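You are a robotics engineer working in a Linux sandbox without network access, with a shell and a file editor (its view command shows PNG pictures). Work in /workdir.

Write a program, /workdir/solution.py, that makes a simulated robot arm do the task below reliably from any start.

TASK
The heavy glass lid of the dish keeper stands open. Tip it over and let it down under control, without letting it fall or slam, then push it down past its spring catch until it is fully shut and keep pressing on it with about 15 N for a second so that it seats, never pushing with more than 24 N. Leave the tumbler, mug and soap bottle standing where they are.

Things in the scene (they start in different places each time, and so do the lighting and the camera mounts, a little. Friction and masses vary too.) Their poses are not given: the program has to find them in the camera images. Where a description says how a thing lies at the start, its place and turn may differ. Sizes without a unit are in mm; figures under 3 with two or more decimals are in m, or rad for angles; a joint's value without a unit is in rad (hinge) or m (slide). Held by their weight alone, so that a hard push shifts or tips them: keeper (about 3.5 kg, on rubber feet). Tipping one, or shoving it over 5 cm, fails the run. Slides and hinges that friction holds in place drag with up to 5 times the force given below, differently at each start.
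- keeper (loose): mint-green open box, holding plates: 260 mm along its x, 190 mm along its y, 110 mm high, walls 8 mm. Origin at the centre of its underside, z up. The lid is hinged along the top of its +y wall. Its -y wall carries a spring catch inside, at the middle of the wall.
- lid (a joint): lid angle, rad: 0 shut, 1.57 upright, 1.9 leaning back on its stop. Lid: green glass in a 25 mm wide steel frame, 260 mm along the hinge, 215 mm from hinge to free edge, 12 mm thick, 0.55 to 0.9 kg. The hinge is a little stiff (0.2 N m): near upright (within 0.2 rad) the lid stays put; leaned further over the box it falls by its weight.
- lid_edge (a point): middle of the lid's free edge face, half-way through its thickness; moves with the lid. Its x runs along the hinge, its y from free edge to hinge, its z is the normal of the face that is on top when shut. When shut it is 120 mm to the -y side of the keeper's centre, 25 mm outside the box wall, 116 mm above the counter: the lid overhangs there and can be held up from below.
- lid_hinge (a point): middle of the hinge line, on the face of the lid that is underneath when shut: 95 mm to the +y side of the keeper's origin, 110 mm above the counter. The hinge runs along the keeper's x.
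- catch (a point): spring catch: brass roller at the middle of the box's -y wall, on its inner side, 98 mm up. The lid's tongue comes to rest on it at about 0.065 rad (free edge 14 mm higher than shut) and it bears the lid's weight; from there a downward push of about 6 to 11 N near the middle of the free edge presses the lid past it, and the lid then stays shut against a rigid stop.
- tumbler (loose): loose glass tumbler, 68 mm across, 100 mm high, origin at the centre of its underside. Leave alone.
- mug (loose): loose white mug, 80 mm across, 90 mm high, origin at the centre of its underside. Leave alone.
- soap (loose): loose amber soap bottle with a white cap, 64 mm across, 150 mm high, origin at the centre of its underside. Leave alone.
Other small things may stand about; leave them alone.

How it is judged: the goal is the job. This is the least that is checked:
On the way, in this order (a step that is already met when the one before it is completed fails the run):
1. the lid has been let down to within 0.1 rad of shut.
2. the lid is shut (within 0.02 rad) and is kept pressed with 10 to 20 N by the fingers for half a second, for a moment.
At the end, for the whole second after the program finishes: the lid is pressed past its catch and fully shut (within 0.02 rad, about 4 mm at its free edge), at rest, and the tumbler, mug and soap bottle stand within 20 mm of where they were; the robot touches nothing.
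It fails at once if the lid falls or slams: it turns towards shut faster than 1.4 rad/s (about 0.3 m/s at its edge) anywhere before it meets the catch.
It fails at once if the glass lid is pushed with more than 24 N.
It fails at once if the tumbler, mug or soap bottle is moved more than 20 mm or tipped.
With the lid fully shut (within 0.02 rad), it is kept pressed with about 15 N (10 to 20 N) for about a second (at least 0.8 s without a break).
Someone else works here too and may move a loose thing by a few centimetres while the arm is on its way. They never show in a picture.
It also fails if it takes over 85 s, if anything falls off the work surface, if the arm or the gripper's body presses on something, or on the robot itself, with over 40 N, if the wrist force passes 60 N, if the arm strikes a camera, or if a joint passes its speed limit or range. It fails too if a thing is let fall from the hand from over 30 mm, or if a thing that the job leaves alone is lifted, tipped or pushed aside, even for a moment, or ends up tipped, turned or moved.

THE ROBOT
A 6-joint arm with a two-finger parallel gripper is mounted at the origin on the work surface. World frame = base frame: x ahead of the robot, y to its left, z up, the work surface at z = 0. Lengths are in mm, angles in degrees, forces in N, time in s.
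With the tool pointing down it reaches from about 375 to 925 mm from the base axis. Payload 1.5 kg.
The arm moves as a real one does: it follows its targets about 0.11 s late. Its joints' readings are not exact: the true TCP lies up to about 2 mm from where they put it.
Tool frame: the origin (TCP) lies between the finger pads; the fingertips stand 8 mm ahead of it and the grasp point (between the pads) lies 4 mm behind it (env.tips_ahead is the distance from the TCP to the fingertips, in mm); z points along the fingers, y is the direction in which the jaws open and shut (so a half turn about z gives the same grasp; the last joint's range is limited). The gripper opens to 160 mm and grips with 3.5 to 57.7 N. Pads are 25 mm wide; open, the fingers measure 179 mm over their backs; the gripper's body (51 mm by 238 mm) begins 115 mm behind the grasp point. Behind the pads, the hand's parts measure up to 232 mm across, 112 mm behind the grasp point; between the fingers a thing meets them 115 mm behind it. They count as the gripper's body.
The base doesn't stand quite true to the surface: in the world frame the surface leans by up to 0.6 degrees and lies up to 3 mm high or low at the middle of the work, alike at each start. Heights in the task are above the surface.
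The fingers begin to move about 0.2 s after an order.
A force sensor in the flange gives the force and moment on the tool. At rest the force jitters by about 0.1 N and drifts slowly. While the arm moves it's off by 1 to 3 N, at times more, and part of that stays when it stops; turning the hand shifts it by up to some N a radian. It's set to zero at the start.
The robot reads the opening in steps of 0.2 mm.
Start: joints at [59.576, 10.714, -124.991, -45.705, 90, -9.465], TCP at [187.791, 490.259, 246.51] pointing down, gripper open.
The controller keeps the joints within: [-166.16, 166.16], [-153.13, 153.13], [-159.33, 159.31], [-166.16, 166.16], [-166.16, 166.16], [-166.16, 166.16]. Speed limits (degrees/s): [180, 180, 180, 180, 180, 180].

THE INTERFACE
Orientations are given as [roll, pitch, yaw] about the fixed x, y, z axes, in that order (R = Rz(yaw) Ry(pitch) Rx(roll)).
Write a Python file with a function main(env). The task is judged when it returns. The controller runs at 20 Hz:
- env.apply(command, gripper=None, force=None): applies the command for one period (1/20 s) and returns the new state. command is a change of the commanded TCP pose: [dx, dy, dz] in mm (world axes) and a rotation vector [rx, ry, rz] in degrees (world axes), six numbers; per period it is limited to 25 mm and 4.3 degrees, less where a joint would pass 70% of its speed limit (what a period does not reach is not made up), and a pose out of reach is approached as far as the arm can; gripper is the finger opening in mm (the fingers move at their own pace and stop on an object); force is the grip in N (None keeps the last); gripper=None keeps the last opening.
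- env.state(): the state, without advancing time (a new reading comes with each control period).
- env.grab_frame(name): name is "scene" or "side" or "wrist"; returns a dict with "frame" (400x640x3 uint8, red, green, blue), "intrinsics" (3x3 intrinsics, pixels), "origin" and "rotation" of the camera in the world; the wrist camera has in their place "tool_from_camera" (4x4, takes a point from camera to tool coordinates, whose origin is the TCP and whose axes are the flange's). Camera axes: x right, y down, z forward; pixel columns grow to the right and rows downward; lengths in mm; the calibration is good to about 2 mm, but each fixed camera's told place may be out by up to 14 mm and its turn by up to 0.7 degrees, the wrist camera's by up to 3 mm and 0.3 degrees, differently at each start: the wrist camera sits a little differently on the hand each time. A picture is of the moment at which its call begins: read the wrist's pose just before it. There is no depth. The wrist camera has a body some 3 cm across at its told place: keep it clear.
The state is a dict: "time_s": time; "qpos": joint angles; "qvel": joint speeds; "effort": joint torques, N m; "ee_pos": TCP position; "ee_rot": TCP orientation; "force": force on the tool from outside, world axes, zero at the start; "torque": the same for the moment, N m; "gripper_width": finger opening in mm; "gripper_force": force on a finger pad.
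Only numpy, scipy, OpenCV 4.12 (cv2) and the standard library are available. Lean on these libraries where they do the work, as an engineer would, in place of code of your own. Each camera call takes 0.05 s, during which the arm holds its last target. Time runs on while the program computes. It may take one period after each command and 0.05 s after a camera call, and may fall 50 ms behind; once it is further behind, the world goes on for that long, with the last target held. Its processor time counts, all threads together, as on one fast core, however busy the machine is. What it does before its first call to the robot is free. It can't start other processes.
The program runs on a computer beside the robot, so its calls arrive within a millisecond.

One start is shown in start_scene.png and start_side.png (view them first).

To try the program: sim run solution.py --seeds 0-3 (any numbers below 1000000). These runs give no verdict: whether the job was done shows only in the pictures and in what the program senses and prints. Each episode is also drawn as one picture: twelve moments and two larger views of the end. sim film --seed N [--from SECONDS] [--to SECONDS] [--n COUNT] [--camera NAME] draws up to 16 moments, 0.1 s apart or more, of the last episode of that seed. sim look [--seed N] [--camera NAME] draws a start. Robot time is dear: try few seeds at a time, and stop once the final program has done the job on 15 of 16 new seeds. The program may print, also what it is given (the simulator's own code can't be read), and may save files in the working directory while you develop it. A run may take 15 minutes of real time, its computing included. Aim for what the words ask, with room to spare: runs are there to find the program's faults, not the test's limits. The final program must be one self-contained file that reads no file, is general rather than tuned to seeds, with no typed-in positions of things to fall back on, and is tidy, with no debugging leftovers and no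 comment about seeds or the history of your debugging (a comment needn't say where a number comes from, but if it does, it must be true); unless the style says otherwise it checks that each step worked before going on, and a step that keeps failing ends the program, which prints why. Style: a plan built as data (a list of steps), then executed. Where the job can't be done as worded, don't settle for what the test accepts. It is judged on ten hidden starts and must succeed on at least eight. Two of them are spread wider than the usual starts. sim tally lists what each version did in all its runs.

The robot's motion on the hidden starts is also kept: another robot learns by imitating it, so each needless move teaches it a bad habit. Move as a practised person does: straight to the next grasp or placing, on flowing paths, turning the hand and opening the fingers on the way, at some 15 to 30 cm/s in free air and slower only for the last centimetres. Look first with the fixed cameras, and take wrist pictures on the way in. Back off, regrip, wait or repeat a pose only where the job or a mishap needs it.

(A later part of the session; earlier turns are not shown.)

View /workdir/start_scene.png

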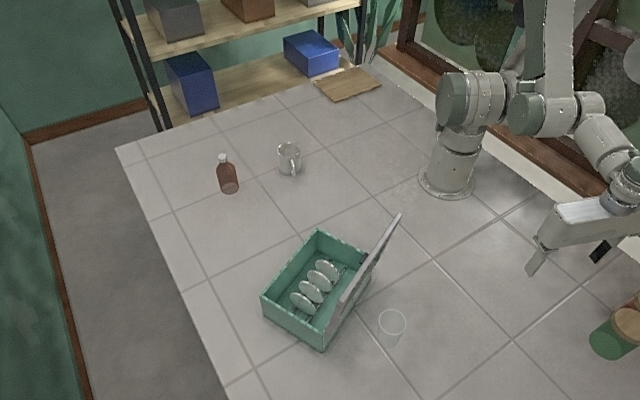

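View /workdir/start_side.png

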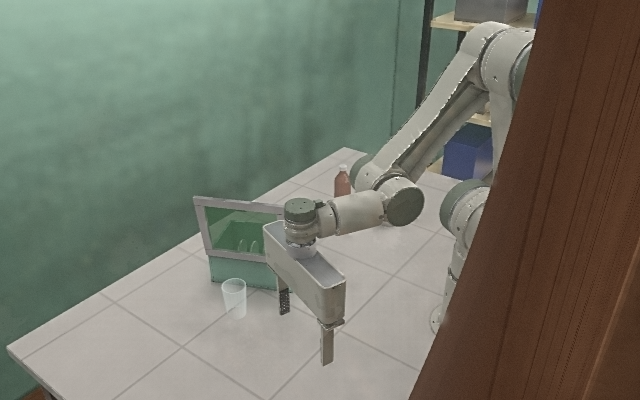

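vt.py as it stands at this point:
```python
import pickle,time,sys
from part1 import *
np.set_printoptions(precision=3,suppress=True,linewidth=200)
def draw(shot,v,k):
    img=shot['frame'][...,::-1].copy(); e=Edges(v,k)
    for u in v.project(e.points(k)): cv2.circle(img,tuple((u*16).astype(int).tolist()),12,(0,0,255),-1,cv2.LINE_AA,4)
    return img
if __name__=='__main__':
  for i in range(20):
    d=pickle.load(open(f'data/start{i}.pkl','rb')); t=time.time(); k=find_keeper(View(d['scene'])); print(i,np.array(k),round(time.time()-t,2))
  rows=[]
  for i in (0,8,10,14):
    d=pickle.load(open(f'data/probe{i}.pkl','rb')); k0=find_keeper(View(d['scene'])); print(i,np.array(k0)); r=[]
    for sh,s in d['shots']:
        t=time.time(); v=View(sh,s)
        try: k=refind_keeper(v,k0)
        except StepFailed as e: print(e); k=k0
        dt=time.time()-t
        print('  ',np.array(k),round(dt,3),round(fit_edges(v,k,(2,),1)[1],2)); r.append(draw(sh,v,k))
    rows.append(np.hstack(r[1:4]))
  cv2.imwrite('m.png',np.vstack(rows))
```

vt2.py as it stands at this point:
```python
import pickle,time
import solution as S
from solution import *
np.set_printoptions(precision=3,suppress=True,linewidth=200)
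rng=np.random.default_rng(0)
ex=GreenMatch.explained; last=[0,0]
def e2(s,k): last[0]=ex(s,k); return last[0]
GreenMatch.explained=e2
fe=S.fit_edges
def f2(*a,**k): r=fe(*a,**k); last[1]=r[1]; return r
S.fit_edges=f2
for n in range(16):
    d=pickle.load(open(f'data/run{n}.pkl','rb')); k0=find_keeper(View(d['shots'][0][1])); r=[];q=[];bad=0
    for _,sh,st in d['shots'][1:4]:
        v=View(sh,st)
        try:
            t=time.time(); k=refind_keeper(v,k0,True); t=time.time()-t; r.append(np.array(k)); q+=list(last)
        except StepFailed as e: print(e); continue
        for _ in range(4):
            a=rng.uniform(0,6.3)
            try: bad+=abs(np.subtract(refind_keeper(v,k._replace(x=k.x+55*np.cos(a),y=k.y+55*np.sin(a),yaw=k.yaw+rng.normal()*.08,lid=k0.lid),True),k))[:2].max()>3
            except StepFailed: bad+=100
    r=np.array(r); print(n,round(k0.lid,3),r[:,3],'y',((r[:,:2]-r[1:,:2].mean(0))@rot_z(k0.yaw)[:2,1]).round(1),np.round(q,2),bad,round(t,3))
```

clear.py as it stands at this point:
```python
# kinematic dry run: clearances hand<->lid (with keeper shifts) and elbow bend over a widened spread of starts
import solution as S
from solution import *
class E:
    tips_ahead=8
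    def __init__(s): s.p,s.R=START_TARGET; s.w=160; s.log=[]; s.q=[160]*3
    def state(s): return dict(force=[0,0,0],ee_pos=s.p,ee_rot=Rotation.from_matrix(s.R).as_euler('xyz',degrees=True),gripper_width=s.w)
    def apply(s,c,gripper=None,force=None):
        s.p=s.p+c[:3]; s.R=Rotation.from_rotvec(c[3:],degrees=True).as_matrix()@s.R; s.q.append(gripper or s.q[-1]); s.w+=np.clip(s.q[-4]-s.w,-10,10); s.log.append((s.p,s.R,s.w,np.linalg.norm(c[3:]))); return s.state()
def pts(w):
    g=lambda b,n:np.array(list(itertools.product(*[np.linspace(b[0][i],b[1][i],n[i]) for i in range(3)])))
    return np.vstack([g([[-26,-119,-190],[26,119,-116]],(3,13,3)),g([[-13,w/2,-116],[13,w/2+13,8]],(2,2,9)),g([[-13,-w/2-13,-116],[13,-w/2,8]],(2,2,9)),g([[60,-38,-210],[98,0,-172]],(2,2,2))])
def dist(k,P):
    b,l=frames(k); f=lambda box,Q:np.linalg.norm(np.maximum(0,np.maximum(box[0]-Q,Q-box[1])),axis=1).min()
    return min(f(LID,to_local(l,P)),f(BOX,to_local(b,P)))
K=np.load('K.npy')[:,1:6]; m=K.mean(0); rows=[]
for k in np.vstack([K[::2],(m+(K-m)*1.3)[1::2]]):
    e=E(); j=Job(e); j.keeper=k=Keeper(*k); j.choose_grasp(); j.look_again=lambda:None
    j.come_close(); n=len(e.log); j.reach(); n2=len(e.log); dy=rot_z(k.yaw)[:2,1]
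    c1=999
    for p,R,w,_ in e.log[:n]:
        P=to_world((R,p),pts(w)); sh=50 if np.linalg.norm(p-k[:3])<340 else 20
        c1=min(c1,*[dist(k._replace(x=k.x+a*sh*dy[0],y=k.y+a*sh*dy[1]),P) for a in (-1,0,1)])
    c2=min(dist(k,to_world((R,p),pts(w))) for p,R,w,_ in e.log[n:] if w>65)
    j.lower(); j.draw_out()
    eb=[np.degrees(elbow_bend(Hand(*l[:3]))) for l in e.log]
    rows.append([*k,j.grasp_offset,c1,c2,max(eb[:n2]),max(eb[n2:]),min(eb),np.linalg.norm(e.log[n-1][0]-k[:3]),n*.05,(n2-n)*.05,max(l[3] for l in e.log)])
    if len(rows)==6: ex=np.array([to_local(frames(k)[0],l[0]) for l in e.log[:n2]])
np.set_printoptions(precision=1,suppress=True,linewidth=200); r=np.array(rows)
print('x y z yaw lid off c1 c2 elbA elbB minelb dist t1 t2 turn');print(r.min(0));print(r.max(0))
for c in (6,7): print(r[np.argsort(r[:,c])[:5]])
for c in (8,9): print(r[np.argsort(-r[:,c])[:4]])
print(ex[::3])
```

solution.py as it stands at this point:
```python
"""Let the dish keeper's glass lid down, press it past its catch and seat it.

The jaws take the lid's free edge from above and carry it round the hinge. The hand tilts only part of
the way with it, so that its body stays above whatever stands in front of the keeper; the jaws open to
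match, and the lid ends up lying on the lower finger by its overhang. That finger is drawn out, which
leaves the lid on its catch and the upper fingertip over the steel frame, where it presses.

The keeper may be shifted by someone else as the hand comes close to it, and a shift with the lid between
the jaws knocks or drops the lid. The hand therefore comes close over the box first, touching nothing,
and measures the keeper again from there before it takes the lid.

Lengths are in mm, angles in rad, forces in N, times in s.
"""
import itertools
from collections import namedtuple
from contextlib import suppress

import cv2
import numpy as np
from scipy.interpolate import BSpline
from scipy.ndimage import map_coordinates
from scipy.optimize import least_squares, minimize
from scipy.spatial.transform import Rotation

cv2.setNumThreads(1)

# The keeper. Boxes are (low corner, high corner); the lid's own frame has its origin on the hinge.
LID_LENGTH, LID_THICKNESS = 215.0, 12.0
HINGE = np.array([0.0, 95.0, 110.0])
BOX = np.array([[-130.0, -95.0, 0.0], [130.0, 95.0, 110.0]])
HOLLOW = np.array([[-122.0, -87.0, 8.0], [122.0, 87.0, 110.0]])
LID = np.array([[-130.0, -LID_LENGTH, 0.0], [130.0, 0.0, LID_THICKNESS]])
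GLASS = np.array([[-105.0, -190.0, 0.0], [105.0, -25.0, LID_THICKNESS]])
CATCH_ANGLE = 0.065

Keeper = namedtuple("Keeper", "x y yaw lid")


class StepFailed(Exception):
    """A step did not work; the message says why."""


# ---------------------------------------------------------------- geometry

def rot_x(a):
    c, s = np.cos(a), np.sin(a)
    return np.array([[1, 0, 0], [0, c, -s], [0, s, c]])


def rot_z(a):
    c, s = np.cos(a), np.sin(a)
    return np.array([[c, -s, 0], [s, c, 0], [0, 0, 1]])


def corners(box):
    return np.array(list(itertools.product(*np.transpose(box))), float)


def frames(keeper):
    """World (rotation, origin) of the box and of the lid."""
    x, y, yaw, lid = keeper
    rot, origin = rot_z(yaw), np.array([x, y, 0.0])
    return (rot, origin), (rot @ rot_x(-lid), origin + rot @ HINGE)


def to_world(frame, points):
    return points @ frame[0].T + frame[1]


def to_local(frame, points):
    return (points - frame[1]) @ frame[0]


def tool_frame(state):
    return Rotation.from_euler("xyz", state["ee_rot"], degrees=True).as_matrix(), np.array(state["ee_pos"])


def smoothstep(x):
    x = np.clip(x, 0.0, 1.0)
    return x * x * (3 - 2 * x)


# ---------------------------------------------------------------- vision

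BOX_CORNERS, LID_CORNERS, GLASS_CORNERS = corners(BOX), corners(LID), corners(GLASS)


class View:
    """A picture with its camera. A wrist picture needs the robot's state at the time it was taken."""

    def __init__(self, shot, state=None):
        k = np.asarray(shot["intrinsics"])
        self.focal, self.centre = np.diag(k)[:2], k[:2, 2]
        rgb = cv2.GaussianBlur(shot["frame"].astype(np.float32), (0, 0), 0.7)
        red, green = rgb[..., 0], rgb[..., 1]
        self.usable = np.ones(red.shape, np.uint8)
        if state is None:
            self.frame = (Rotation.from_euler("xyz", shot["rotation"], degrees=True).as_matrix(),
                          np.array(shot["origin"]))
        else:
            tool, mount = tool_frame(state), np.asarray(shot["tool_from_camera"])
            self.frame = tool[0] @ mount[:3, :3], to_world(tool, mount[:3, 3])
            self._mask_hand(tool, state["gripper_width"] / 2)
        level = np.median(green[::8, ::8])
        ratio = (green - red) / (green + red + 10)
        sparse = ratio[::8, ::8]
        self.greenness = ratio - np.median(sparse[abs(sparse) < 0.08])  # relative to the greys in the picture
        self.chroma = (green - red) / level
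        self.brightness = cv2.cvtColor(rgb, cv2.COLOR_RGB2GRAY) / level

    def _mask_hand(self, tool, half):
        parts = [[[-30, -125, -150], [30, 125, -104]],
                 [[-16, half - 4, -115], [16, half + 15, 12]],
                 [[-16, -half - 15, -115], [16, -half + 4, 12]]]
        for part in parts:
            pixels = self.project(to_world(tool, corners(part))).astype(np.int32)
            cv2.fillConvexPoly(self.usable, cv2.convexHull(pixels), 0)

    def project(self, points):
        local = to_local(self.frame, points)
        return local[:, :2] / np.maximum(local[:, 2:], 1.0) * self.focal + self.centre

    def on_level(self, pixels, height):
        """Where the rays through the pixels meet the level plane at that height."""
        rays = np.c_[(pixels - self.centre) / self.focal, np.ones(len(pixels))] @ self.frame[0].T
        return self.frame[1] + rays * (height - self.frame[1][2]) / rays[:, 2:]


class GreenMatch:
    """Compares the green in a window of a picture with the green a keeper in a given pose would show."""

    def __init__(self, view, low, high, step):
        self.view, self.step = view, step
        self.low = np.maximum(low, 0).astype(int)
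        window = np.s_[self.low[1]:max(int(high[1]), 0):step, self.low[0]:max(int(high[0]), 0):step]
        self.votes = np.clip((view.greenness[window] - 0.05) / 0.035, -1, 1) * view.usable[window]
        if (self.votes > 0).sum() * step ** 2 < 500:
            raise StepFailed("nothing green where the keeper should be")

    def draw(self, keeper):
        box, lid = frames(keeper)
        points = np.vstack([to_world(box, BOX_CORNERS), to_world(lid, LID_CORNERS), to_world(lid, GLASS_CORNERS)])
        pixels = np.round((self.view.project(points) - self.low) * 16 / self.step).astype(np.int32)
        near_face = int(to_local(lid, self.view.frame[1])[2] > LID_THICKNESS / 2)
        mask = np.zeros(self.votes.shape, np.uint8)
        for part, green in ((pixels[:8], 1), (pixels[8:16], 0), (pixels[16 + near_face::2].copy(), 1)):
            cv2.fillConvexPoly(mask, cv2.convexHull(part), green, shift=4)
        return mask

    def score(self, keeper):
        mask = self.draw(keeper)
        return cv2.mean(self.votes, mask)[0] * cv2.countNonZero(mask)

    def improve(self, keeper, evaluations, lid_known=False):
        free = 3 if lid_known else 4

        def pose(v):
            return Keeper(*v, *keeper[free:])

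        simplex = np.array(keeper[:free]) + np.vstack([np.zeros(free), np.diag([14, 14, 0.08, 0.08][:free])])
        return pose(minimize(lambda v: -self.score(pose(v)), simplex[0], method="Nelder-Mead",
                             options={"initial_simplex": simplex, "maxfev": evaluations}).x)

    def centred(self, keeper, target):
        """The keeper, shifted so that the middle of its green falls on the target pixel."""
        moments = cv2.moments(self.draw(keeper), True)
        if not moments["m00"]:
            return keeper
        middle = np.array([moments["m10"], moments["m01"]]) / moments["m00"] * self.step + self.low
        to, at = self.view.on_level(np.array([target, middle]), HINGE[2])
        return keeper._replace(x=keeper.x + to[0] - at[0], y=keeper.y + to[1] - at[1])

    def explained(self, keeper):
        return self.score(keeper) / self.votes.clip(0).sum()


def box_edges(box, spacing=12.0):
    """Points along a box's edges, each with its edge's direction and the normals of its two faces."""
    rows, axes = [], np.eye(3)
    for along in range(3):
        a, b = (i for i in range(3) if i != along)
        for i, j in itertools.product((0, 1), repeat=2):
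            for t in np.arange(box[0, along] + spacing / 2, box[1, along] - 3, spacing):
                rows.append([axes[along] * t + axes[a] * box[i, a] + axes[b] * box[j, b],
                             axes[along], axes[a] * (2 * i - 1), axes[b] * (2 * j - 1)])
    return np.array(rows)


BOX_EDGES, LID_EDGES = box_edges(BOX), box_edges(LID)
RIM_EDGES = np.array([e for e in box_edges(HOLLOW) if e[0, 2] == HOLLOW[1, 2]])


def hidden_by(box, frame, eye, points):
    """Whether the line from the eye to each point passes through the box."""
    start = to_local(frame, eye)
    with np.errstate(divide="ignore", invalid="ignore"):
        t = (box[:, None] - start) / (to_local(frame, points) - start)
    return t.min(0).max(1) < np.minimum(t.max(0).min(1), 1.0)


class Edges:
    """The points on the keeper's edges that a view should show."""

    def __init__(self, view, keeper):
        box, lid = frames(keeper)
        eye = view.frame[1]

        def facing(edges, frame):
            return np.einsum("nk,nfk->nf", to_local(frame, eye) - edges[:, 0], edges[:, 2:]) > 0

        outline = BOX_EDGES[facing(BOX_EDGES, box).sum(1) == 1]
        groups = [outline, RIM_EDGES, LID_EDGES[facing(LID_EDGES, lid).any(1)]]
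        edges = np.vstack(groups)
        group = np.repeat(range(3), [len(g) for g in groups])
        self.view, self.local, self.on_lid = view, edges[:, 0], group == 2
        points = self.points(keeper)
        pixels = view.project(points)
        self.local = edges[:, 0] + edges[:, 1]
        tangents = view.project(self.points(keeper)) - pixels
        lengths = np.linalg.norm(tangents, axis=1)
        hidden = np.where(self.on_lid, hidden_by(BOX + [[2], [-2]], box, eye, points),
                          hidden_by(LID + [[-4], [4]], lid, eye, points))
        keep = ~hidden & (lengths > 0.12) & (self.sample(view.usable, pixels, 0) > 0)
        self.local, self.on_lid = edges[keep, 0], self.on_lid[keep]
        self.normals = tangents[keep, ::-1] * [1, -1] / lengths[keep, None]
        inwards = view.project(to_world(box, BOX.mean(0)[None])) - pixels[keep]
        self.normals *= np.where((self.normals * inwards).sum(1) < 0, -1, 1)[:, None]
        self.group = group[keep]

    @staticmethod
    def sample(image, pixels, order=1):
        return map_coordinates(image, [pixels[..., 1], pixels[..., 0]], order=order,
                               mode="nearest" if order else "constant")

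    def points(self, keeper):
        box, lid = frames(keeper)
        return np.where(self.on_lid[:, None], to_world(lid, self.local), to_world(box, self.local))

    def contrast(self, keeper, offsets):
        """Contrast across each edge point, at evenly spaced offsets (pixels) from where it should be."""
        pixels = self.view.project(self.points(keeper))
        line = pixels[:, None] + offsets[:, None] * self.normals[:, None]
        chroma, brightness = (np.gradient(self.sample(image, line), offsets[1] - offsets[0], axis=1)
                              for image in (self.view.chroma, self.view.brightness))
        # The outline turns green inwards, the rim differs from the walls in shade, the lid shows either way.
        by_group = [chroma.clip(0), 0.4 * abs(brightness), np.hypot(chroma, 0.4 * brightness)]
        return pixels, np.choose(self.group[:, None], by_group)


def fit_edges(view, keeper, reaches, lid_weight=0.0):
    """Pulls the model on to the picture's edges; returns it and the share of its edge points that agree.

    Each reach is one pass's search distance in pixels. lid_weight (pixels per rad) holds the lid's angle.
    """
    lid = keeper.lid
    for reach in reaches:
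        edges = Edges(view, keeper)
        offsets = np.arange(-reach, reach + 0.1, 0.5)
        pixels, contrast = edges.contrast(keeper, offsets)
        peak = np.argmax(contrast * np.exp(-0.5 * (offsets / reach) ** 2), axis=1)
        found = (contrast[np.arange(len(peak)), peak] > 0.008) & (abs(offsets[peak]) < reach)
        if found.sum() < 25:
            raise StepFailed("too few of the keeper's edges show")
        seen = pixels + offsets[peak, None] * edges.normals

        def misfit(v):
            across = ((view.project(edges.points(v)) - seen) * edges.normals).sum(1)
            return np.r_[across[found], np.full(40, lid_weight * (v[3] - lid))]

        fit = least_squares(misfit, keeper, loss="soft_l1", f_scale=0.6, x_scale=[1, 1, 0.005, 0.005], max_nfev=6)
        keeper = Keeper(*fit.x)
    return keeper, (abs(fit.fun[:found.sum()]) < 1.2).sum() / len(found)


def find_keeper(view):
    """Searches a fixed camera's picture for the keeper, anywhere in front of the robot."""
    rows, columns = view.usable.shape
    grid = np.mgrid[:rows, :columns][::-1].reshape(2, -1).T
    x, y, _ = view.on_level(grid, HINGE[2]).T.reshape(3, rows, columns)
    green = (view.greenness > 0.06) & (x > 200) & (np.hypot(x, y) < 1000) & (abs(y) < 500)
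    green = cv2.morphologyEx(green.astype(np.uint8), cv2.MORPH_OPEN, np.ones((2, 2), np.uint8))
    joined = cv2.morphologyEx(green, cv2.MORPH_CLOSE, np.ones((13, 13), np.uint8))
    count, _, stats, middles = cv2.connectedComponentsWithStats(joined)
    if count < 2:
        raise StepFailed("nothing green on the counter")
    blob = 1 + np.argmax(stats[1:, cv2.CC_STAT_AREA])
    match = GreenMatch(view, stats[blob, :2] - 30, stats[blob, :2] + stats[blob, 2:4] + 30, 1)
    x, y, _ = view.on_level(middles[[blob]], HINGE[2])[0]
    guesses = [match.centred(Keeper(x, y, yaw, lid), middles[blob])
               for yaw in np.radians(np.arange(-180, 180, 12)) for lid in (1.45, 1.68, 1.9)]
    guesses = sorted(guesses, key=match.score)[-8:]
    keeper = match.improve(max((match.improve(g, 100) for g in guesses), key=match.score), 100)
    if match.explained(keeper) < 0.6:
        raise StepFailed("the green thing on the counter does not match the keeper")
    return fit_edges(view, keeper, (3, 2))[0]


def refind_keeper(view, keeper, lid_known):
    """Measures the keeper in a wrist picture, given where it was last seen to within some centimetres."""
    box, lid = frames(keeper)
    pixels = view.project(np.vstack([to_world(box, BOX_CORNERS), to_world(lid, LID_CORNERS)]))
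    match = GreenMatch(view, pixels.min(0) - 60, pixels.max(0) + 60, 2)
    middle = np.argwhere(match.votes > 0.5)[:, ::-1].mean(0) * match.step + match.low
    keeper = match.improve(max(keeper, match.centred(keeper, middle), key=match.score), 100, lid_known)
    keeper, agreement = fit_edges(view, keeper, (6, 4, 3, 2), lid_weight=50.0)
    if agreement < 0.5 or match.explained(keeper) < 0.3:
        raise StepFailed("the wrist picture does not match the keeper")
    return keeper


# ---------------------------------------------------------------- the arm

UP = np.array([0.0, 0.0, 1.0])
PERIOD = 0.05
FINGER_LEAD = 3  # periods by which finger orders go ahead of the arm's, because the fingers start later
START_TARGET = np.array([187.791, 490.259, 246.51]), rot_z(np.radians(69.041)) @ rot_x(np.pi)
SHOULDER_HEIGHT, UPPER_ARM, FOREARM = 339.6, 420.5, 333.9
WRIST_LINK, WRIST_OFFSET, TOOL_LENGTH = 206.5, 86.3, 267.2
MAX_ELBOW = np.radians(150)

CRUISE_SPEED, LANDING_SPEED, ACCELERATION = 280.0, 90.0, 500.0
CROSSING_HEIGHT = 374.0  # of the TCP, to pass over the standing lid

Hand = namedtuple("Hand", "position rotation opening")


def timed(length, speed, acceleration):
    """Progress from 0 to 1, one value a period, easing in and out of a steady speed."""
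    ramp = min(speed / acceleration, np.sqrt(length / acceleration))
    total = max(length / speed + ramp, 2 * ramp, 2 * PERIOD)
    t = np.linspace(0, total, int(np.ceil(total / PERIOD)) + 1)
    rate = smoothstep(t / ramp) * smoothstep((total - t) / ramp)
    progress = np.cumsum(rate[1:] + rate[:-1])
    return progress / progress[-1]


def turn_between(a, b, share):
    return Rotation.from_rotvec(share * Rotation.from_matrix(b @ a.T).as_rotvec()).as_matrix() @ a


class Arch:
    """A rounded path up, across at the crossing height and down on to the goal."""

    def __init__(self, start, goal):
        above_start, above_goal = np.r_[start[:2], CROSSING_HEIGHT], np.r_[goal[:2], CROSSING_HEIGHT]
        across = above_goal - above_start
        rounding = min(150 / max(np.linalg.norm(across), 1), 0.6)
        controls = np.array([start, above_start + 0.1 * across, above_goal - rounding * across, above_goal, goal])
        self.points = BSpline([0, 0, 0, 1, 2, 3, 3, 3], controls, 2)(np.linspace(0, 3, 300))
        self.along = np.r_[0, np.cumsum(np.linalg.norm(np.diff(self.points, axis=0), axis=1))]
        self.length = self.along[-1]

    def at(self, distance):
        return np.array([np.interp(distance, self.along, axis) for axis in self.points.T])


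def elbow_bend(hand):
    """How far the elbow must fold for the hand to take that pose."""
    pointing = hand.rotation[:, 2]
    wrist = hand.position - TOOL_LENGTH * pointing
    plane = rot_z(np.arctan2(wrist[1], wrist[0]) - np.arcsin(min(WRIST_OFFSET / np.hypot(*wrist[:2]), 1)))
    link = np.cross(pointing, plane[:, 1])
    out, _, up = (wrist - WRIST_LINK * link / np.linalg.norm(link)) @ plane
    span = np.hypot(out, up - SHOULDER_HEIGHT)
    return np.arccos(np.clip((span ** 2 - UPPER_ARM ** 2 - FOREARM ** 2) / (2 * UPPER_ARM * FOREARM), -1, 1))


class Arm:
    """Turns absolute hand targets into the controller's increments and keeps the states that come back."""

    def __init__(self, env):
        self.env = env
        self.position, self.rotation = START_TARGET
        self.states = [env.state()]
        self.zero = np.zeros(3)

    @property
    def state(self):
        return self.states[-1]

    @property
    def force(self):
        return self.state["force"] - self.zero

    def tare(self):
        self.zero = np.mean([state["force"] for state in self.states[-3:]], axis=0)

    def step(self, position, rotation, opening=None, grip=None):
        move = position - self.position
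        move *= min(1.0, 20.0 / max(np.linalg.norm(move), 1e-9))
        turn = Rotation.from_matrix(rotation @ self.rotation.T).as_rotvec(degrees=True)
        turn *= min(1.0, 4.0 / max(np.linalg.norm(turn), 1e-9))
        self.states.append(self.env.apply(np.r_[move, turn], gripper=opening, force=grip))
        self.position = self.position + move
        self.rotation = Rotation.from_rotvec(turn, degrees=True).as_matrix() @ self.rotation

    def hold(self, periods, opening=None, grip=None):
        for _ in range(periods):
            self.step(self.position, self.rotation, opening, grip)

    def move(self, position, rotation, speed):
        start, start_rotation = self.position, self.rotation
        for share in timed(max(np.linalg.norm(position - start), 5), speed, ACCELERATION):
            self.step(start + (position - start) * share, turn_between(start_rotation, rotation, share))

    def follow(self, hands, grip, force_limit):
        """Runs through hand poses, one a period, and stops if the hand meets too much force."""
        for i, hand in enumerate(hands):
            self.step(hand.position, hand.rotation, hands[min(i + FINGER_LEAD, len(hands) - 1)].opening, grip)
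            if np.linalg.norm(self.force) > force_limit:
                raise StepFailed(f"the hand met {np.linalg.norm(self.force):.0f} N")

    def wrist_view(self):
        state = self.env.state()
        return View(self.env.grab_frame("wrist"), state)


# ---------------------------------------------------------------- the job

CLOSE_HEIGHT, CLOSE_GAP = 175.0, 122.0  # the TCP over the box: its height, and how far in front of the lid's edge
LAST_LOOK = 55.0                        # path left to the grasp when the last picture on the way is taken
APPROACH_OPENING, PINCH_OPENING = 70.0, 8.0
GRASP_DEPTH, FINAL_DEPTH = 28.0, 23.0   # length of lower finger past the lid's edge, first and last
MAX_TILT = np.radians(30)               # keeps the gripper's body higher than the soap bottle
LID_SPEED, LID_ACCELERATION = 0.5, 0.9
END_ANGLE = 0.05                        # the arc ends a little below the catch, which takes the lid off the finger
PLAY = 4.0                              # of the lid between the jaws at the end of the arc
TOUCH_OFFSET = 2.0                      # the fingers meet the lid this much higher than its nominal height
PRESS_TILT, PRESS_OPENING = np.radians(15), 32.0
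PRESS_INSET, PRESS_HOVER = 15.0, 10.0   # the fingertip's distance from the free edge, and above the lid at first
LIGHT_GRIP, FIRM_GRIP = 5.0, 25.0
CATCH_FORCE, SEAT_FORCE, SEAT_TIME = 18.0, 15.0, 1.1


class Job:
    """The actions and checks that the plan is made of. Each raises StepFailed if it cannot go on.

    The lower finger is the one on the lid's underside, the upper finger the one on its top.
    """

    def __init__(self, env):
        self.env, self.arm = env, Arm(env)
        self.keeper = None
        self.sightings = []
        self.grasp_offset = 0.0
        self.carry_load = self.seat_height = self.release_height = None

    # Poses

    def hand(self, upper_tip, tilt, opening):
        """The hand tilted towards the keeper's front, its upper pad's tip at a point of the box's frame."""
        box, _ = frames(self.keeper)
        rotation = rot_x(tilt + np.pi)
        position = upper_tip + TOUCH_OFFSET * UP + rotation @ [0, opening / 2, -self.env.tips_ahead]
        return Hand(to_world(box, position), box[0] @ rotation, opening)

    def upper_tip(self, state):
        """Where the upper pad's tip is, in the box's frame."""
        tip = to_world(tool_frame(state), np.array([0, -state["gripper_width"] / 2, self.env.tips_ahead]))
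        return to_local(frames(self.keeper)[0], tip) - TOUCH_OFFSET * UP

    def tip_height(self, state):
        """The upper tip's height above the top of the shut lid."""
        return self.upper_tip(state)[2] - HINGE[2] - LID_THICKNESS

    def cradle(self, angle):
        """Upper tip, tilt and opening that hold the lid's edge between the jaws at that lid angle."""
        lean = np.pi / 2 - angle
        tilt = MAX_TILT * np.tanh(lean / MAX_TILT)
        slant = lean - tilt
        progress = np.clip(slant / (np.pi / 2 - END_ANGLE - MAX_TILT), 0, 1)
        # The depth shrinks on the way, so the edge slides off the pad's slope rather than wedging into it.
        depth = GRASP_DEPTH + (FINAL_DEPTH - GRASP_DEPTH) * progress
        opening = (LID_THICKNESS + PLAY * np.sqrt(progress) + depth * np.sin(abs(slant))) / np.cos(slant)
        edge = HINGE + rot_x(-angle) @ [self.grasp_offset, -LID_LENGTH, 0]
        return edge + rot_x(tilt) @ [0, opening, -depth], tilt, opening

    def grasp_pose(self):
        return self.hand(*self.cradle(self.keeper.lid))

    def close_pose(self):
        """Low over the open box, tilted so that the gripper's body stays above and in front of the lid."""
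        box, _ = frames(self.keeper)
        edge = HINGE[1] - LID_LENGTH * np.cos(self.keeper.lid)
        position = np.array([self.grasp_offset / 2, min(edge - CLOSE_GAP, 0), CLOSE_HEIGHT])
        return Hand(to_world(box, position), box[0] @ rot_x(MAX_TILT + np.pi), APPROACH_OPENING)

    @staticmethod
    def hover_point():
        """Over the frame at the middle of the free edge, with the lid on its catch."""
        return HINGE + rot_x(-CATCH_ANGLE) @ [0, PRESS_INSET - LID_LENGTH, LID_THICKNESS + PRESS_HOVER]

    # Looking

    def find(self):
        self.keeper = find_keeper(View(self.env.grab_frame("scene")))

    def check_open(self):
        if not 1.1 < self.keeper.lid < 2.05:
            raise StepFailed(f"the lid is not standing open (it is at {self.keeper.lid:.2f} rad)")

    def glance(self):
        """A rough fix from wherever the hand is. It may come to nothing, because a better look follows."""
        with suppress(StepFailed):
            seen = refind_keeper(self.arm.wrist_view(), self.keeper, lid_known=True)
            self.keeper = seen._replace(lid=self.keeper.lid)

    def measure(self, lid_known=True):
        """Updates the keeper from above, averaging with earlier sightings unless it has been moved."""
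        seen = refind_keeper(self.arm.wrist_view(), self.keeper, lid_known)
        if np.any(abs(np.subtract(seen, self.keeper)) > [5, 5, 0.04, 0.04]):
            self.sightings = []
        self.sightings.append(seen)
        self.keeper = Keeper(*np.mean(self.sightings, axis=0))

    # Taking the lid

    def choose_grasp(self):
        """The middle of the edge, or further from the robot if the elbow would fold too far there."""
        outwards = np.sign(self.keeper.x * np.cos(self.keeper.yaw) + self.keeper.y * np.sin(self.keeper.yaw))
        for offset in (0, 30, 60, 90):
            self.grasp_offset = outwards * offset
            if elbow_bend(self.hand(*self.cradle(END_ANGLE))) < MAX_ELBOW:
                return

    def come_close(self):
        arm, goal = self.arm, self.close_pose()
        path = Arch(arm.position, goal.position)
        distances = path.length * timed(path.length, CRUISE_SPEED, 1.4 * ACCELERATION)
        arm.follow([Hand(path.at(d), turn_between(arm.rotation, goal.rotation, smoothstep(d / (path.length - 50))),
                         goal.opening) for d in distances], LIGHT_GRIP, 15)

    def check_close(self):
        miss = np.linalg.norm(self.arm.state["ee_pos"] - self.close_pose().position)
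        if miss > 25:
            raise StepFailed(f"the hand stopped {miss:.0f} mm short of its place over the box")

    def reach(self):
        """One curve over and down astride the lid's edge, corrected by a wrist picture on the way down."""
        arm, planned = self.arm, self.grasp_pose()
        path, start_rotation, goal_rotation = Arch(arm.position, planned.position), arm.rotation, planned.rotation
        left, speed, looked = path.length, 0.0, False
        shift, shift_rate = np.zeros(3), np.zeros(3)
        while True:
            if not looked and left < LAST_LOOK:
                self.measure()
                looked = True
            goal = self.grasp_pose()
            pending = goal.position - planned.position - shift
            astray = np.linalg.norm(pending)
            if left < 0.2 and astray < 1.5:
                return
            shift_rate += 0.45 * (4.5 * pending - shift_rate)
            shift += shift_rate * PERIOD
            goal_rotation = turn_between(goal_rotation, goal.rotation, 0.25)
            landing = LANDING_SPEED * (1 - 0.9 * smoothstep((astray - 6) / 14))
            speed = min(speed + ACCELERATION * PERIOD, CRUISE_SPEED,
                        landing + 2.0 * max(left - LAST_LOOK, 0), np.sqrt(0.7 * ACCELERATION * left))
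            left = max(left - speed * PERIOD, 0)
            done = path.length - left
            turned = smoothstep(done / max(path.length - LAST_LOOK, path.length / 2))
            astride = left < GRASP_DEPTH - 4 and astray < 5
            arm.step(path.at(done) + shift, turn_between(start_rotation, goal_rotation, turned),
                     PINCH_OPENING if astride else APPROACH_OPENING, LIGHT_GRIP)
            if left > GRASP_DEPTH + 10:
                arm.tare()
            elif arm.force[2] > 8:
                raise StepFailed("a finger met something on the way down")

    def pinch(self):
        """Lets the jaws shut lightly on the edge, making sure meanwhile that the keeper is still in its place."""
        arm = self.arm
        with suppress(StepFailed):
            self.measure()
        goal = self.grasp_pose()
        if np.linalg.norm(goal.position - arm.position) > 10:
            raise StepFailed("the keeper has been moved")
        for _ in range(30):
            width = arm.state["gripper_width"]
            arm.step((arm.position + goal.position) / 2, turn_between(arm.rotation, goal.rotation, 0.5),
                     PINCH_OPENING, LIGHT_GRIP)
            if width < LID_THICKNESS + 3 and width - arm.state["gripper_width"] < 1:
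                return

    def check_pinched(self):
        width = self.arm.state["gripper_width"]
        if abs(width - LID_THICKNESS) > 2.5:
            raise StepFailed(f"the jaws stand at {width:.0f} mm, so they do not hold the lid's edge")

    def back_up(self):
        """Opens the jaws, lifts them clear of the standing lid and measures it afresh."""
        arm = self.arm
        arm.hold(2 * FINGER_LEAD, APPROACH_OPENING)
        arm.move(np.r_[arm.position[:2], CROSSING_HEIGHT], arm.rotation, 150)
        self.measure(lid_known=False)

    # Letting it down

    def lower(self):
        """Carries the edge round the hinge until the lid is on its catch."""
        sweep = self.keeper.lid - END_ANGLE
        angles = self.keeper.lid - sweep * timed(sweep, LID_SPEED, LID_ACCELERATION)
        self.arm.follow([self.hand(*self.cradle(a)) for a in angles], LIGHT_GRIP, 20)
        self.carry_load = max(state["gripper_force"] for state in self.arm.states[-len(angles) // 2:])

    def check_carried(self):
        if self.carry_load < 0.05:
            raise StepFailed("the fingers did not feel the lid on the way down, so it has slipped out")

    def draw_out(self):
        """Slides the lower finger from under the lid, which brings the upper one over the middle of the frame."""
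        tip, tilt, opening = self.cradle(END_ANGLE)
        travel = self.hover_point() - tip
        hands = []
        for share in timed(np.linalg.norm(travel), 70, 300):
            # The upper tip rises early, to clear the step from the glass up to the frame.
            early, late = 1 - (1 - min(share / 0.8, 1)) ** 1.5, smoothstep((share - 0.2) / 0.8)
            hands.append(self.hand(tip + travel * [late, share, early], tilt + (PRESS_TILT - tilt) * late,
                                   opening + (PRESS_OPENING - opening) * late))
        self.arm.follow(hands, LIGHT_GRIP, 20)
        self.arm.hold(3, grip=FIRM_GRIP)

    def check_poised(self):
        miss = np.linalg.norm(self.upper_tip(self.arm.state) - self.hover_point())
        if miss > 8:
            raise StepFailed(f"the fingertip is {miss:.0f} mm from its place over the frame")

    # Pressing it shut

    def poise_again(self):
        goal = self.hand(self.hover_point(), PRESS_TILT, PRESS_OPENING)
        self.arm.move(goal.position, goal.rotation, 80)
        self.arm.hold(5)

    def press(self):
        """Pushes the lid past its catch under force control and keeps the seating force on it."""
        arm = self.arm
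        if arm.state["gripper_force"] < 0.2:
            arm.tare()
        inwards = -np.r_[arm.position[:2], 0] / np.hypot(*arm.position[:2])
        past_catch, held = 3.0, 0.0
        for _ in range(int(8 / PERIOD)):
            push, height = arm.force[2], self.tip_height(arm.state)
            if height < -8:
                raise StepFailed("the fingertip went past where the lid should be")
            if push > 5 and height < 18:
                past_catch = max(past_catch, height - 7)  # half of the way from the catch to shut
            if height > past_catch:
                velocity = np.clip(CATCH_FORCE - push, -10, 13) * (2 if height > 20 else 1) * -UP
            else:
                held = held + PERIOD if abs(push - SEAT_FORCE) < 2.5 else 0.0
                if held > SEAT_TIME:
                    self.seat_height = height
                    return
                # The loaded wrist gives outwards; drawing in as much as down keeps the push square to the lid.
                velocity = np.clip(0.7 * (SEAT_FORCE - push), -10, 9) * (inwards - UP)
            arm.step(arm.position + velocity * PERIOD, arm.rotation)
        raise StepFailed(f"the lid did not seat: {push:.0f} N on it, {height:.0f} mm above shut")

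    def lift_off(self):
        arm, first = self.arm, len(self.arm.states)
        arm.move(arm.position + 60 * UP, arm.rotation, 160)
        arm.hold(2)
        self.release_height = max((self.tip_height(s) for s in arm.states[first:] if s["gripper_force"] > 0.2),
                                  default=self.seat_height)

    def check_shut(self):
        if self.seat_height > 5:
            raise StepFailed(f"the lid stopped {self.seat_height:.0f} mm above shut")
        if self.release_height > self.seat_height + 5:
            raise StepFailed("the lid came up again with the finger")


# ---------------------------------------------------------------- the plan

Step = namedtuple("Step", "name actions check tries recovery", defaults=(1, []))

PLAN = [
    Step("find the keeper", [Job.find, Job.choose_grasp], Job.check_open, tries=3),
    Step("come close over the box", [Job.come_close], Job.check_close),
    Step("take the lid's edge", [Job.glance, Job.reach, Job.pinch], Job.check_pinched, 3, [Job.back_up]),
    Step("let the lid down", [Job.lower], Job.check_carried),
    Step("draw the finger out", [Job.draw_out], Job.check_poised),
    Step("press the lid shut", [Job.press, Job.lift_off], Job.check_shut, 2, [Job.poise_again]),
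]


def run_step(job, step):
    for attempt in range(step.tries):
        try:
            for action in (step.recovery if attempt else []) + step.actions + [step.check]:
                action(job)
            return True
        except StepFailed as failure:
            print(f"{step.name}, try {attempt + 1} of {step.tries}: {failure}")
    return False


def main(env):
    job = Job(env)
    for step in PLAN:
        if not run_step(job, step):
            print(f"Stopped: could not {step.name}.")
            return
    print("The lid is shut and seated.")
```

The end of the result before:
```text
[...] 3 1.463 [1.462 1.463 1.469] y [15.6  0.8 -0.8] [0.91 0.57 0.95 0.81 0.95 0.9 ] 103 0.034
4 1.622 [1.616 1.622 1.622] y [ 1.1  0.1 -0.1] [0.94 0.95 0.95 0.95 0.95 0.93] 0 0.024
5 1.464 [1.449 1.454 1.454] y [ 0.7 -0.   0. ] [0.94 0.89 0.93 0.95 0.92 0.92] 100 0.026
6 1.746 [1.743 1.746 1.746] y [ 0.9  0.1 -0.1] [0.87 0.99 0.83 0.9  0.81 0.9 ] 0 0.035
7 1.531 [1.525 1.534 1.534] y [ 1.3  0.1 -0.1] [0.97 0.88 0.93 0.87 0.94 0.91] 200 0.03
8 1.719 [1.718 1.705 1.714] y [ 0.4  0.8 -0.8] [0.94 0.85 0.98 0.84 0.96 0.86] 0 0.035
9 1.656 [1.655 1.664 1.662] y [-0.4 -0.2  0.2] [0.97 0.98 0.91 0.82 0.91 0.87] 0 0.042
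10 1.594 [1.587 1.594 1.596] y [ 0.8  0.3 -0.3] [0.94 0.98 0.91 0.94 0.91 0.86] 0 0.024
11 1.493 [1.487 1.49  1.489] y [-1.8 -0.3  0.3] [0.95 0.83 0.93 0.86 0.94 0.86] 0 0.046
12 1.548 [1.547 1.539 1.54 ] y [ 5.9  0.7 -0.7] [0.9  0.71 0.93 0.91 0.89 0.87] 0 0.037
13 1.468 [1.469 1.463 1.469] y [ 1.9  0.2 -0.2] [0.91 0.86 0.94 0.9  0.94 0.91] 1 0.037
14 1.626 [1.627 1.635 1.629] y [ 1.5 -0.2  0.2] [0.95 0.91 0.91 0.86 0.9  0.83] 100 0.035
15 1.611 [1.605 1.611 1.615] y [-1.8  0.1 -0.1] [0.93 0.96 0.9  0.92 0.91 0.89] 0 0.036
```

```bash
cd /workdir; python3 - <<'E'
s=open('part1.py').read()
i=s.index("    match = GreenMatch(view, pixels.min(0) - 60");j=s.index("    keeper, agreement = fit_edges(view, keeper, (6")
s=s[:i]+'''    match = GreenMatch(view, pixels.min(0) - 90, pixels.max(0) + 90, 2)
    guesses = [keeper._replace(x=keeper.x + dx, y=keeper.y + dy)
               for dx, dy in itertools.product(range(-60, 61, 15), repeat=2)]
    keeper = match.improve(max(guesses, key=match.score), 100, lid_known)
'''+s[j:]
s=s.replace("[14, 14, 0.08, 0.08]","[12, 12, 0.08, 0.08]")
open('part1.py','w').write(s)
E
cat part1.py part2.py > solution.py; python3 vt2.py; python3 - <<'E'
import pickle
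from vt import *
im=[]
for n in (3,12):
    d=pickle.load(open(f'data/run{n}.pkl','rb')); k=find_keeper(View(d['shots'][0][1])); r=[]
    _,sh,st=d['shots'][1]; v=View(sh,st); k1=refind_keeper(v,k,True); k2=refind_keeper(View(*d['shots'][2][1:]),k,True)
    im.append(np.hstack([draw(sh,v,k1),draw(sh,v,k2),cv2.cvtColor(np.clip(v.greenness*1000+50,0,255).astype(np.uint8)*v.usable,cv2.COLOR_GRAY2BGR)]))
cv2.imwrite('m.png',np.vstack(im))
E
```

View /workdir/m.png

```text
0 1.7 [1.694 1.694 1.695] y [ 0.7  0.2 -0.2] [0.92 0.89 0.92 0.88 0.93 0.9 ] 0 0.029
1 1.517 [1.523 1.53  1.525] y [ 0.9  0.1 -0.1] [0.96 0.99 0.93 0.63 0.93 0.66] 0 0.05
2 1.624 [1.622 1.629 1.63 ] y [-0.7 -0.   0. ] [0.96 0.96 0.94 0.86 0.94 0.91] 0 0.049
3 1.46 [1.459 1.461 1.468] y [11.6  0.9 -0.9] [0.91 0.62 0.96 0.82 0.95 0.87] 3 0.055
4 1.622 [1.615 1.622 1.622] y [ 1.  0. -0.] [0.94 0.95 0.95 0.93 0.95 0.93] 0 0.055
5 1.464 [1.449 1.454 1.454] y [ 0.7 -0.   0. ] [0.94 0.9  0.93 0.95 0.92 0.92] 0 0.048
6 1.748 [1.743 1.747 1.747] y [ 0.8  0.1 -0.1] [0.87 1.   0.83 0.9  0.81 0.9 ] 0 0.047
7 1.53 [1.525 1.534 1.533] y [ 1.3  0.1 -0.1] [0.97 0.86 0.93 0.89 0.93 0.93] 0 0.05
8 1.72 [1.719 1.699 1.714] y [ 0.6  0.8 -0.8] [0.94 0.85 0.98 0.83 0.96 0.86] 0 0.066
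9 1.656 [1.655 1.664 1.662] y [-0.4 -0.2  0.2] [0.97 0.98 0.91 0.82 0.91 0.87] 0 0.046
10 1.593 [1.587 1.594 1.596] y [ 0.8  0.3 -0.3] [0.94 0.98 0.91 0.94 0.91 0.86] 0 0.05
11 1.493 [1.487 1.49  1.489] y [-1.9 -0.3  0.3] [0.95 0.84 0.93 0.86 0.94 0.86] 0 0.042
12 1.551 [1.55  1.539 1.54 ] y [ 6.   0.7 -0.7] [0.9  0.72 0.92 0.91 0.89 0.87] 0 0.05
13 1.469 [1.469 1.464 1.469] y [ 1.9  0.2 -0.2] [0.91 0.86 0.94 0.9  0.94 0.91] 0 0.043
14 1.626 [1.626 1.635 1.629] y [ 1.5 -0.2  0.2] [0.95 0.91 0.91 0.82 0.9  0.84] 0 0.043
15 1.612 [1.606 1.611 1.615] y [-1.8  0.1 -0.1] [0.93 0.97 0.9  0.89 0.91 0.89] 0 0.028
```

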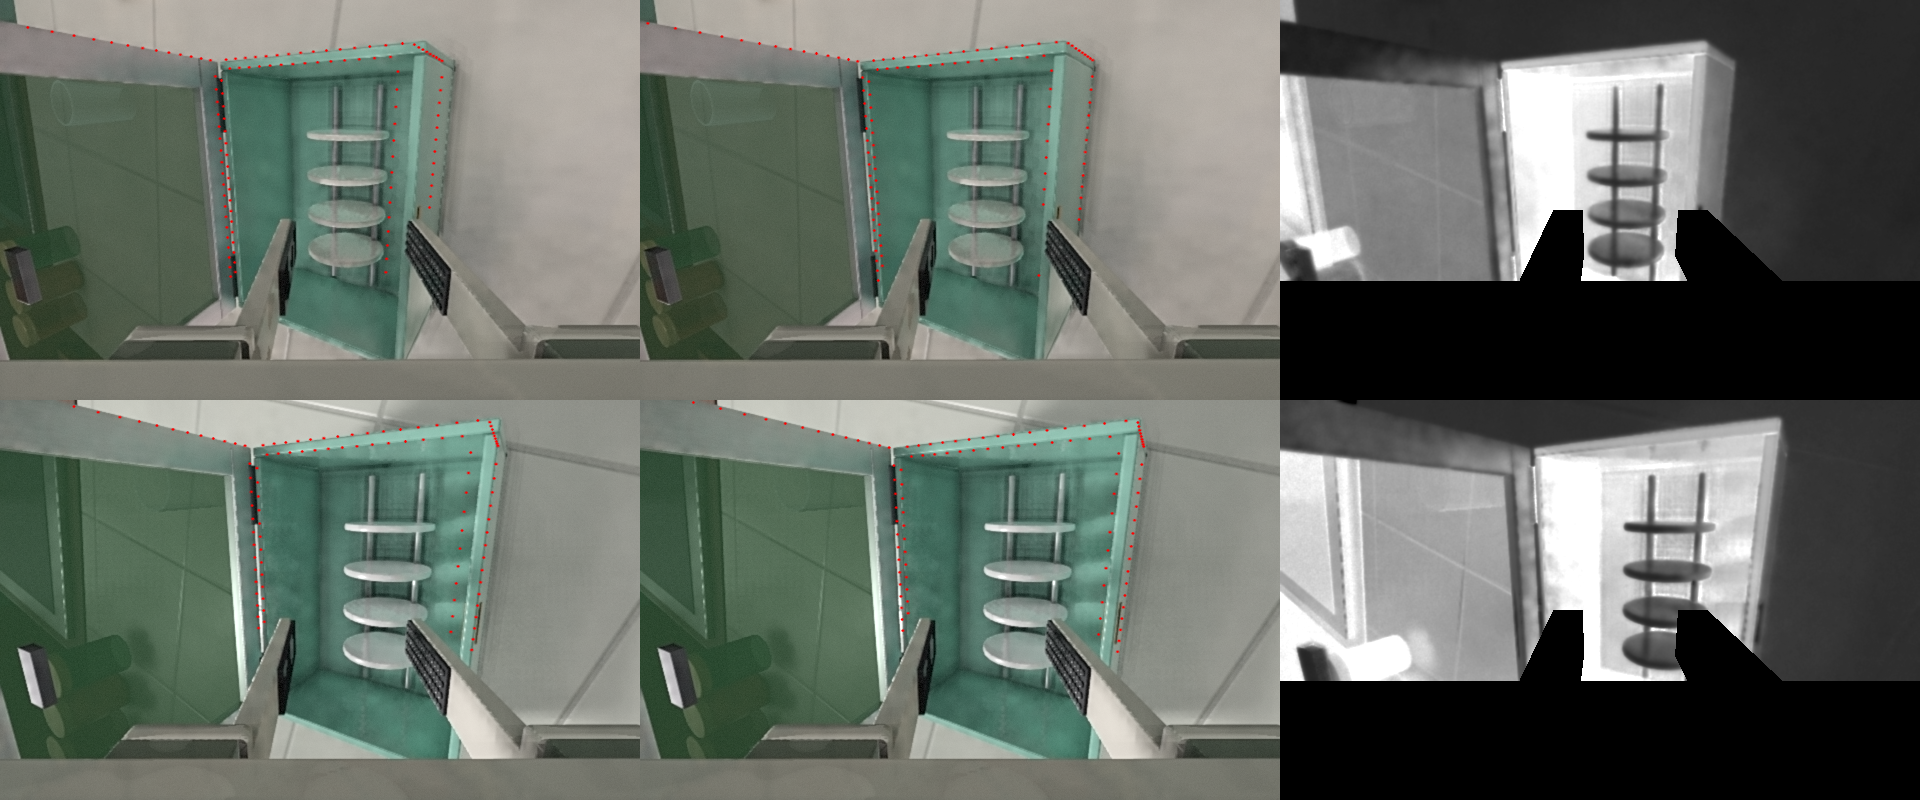

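```bash
cd /workdir; python3 - <<'E'
s=open('clear.py').read()
s=s.replace("[:,1:6]","[:,[1,2,4,5]]").replace("j.look_again=lambda:None","j.measure=lambda:mark.append(len(e.log)); mark=[]").replace("p-k[:3]","p-[*k[:2],0]").replace("[0]-k[:3]","[0]-[*k[:2],0]").replace("dict(force=[0,0,0],","dict(force=np.zeros(3),gripper_force=0,")
s=s.replace("    j.lower()","""    c3,c4=[min(dist(k._replace(x=k.x+a*dy[0],y=k.y+a*dy[1]),to_world((R,p),pts(w))) for p,R,w,_ in e.log[n:mark[0]] for a in (-sh,0,sh)) for sh in (20,50)]
    j.lower()""").replace("max(l[3] for l in e.log)])","c3,c4])")
s=s[:s.index("for c in (6,7)")].replace("x y z yaw","x y yaw").replace("t2 turn","t2 c20 c50")
open('clear.py','w').write(s)
E
python3 clear.py
```

```text
x y yaw lid off c1 c2 elbA elbB minelb dist t1 t2 c20 c50
[ 377.8 -145.6   -1.     1.3    0.    10.    19.7  125.    85.5   66.7  175.     2.6    2.4   17.2    9.7]
[729.4 259.3   0.7   1.8  90.   27.5  28.5 147.9 157.9 121.9 193.7   3.9   2.4  26.4  18. ]
```

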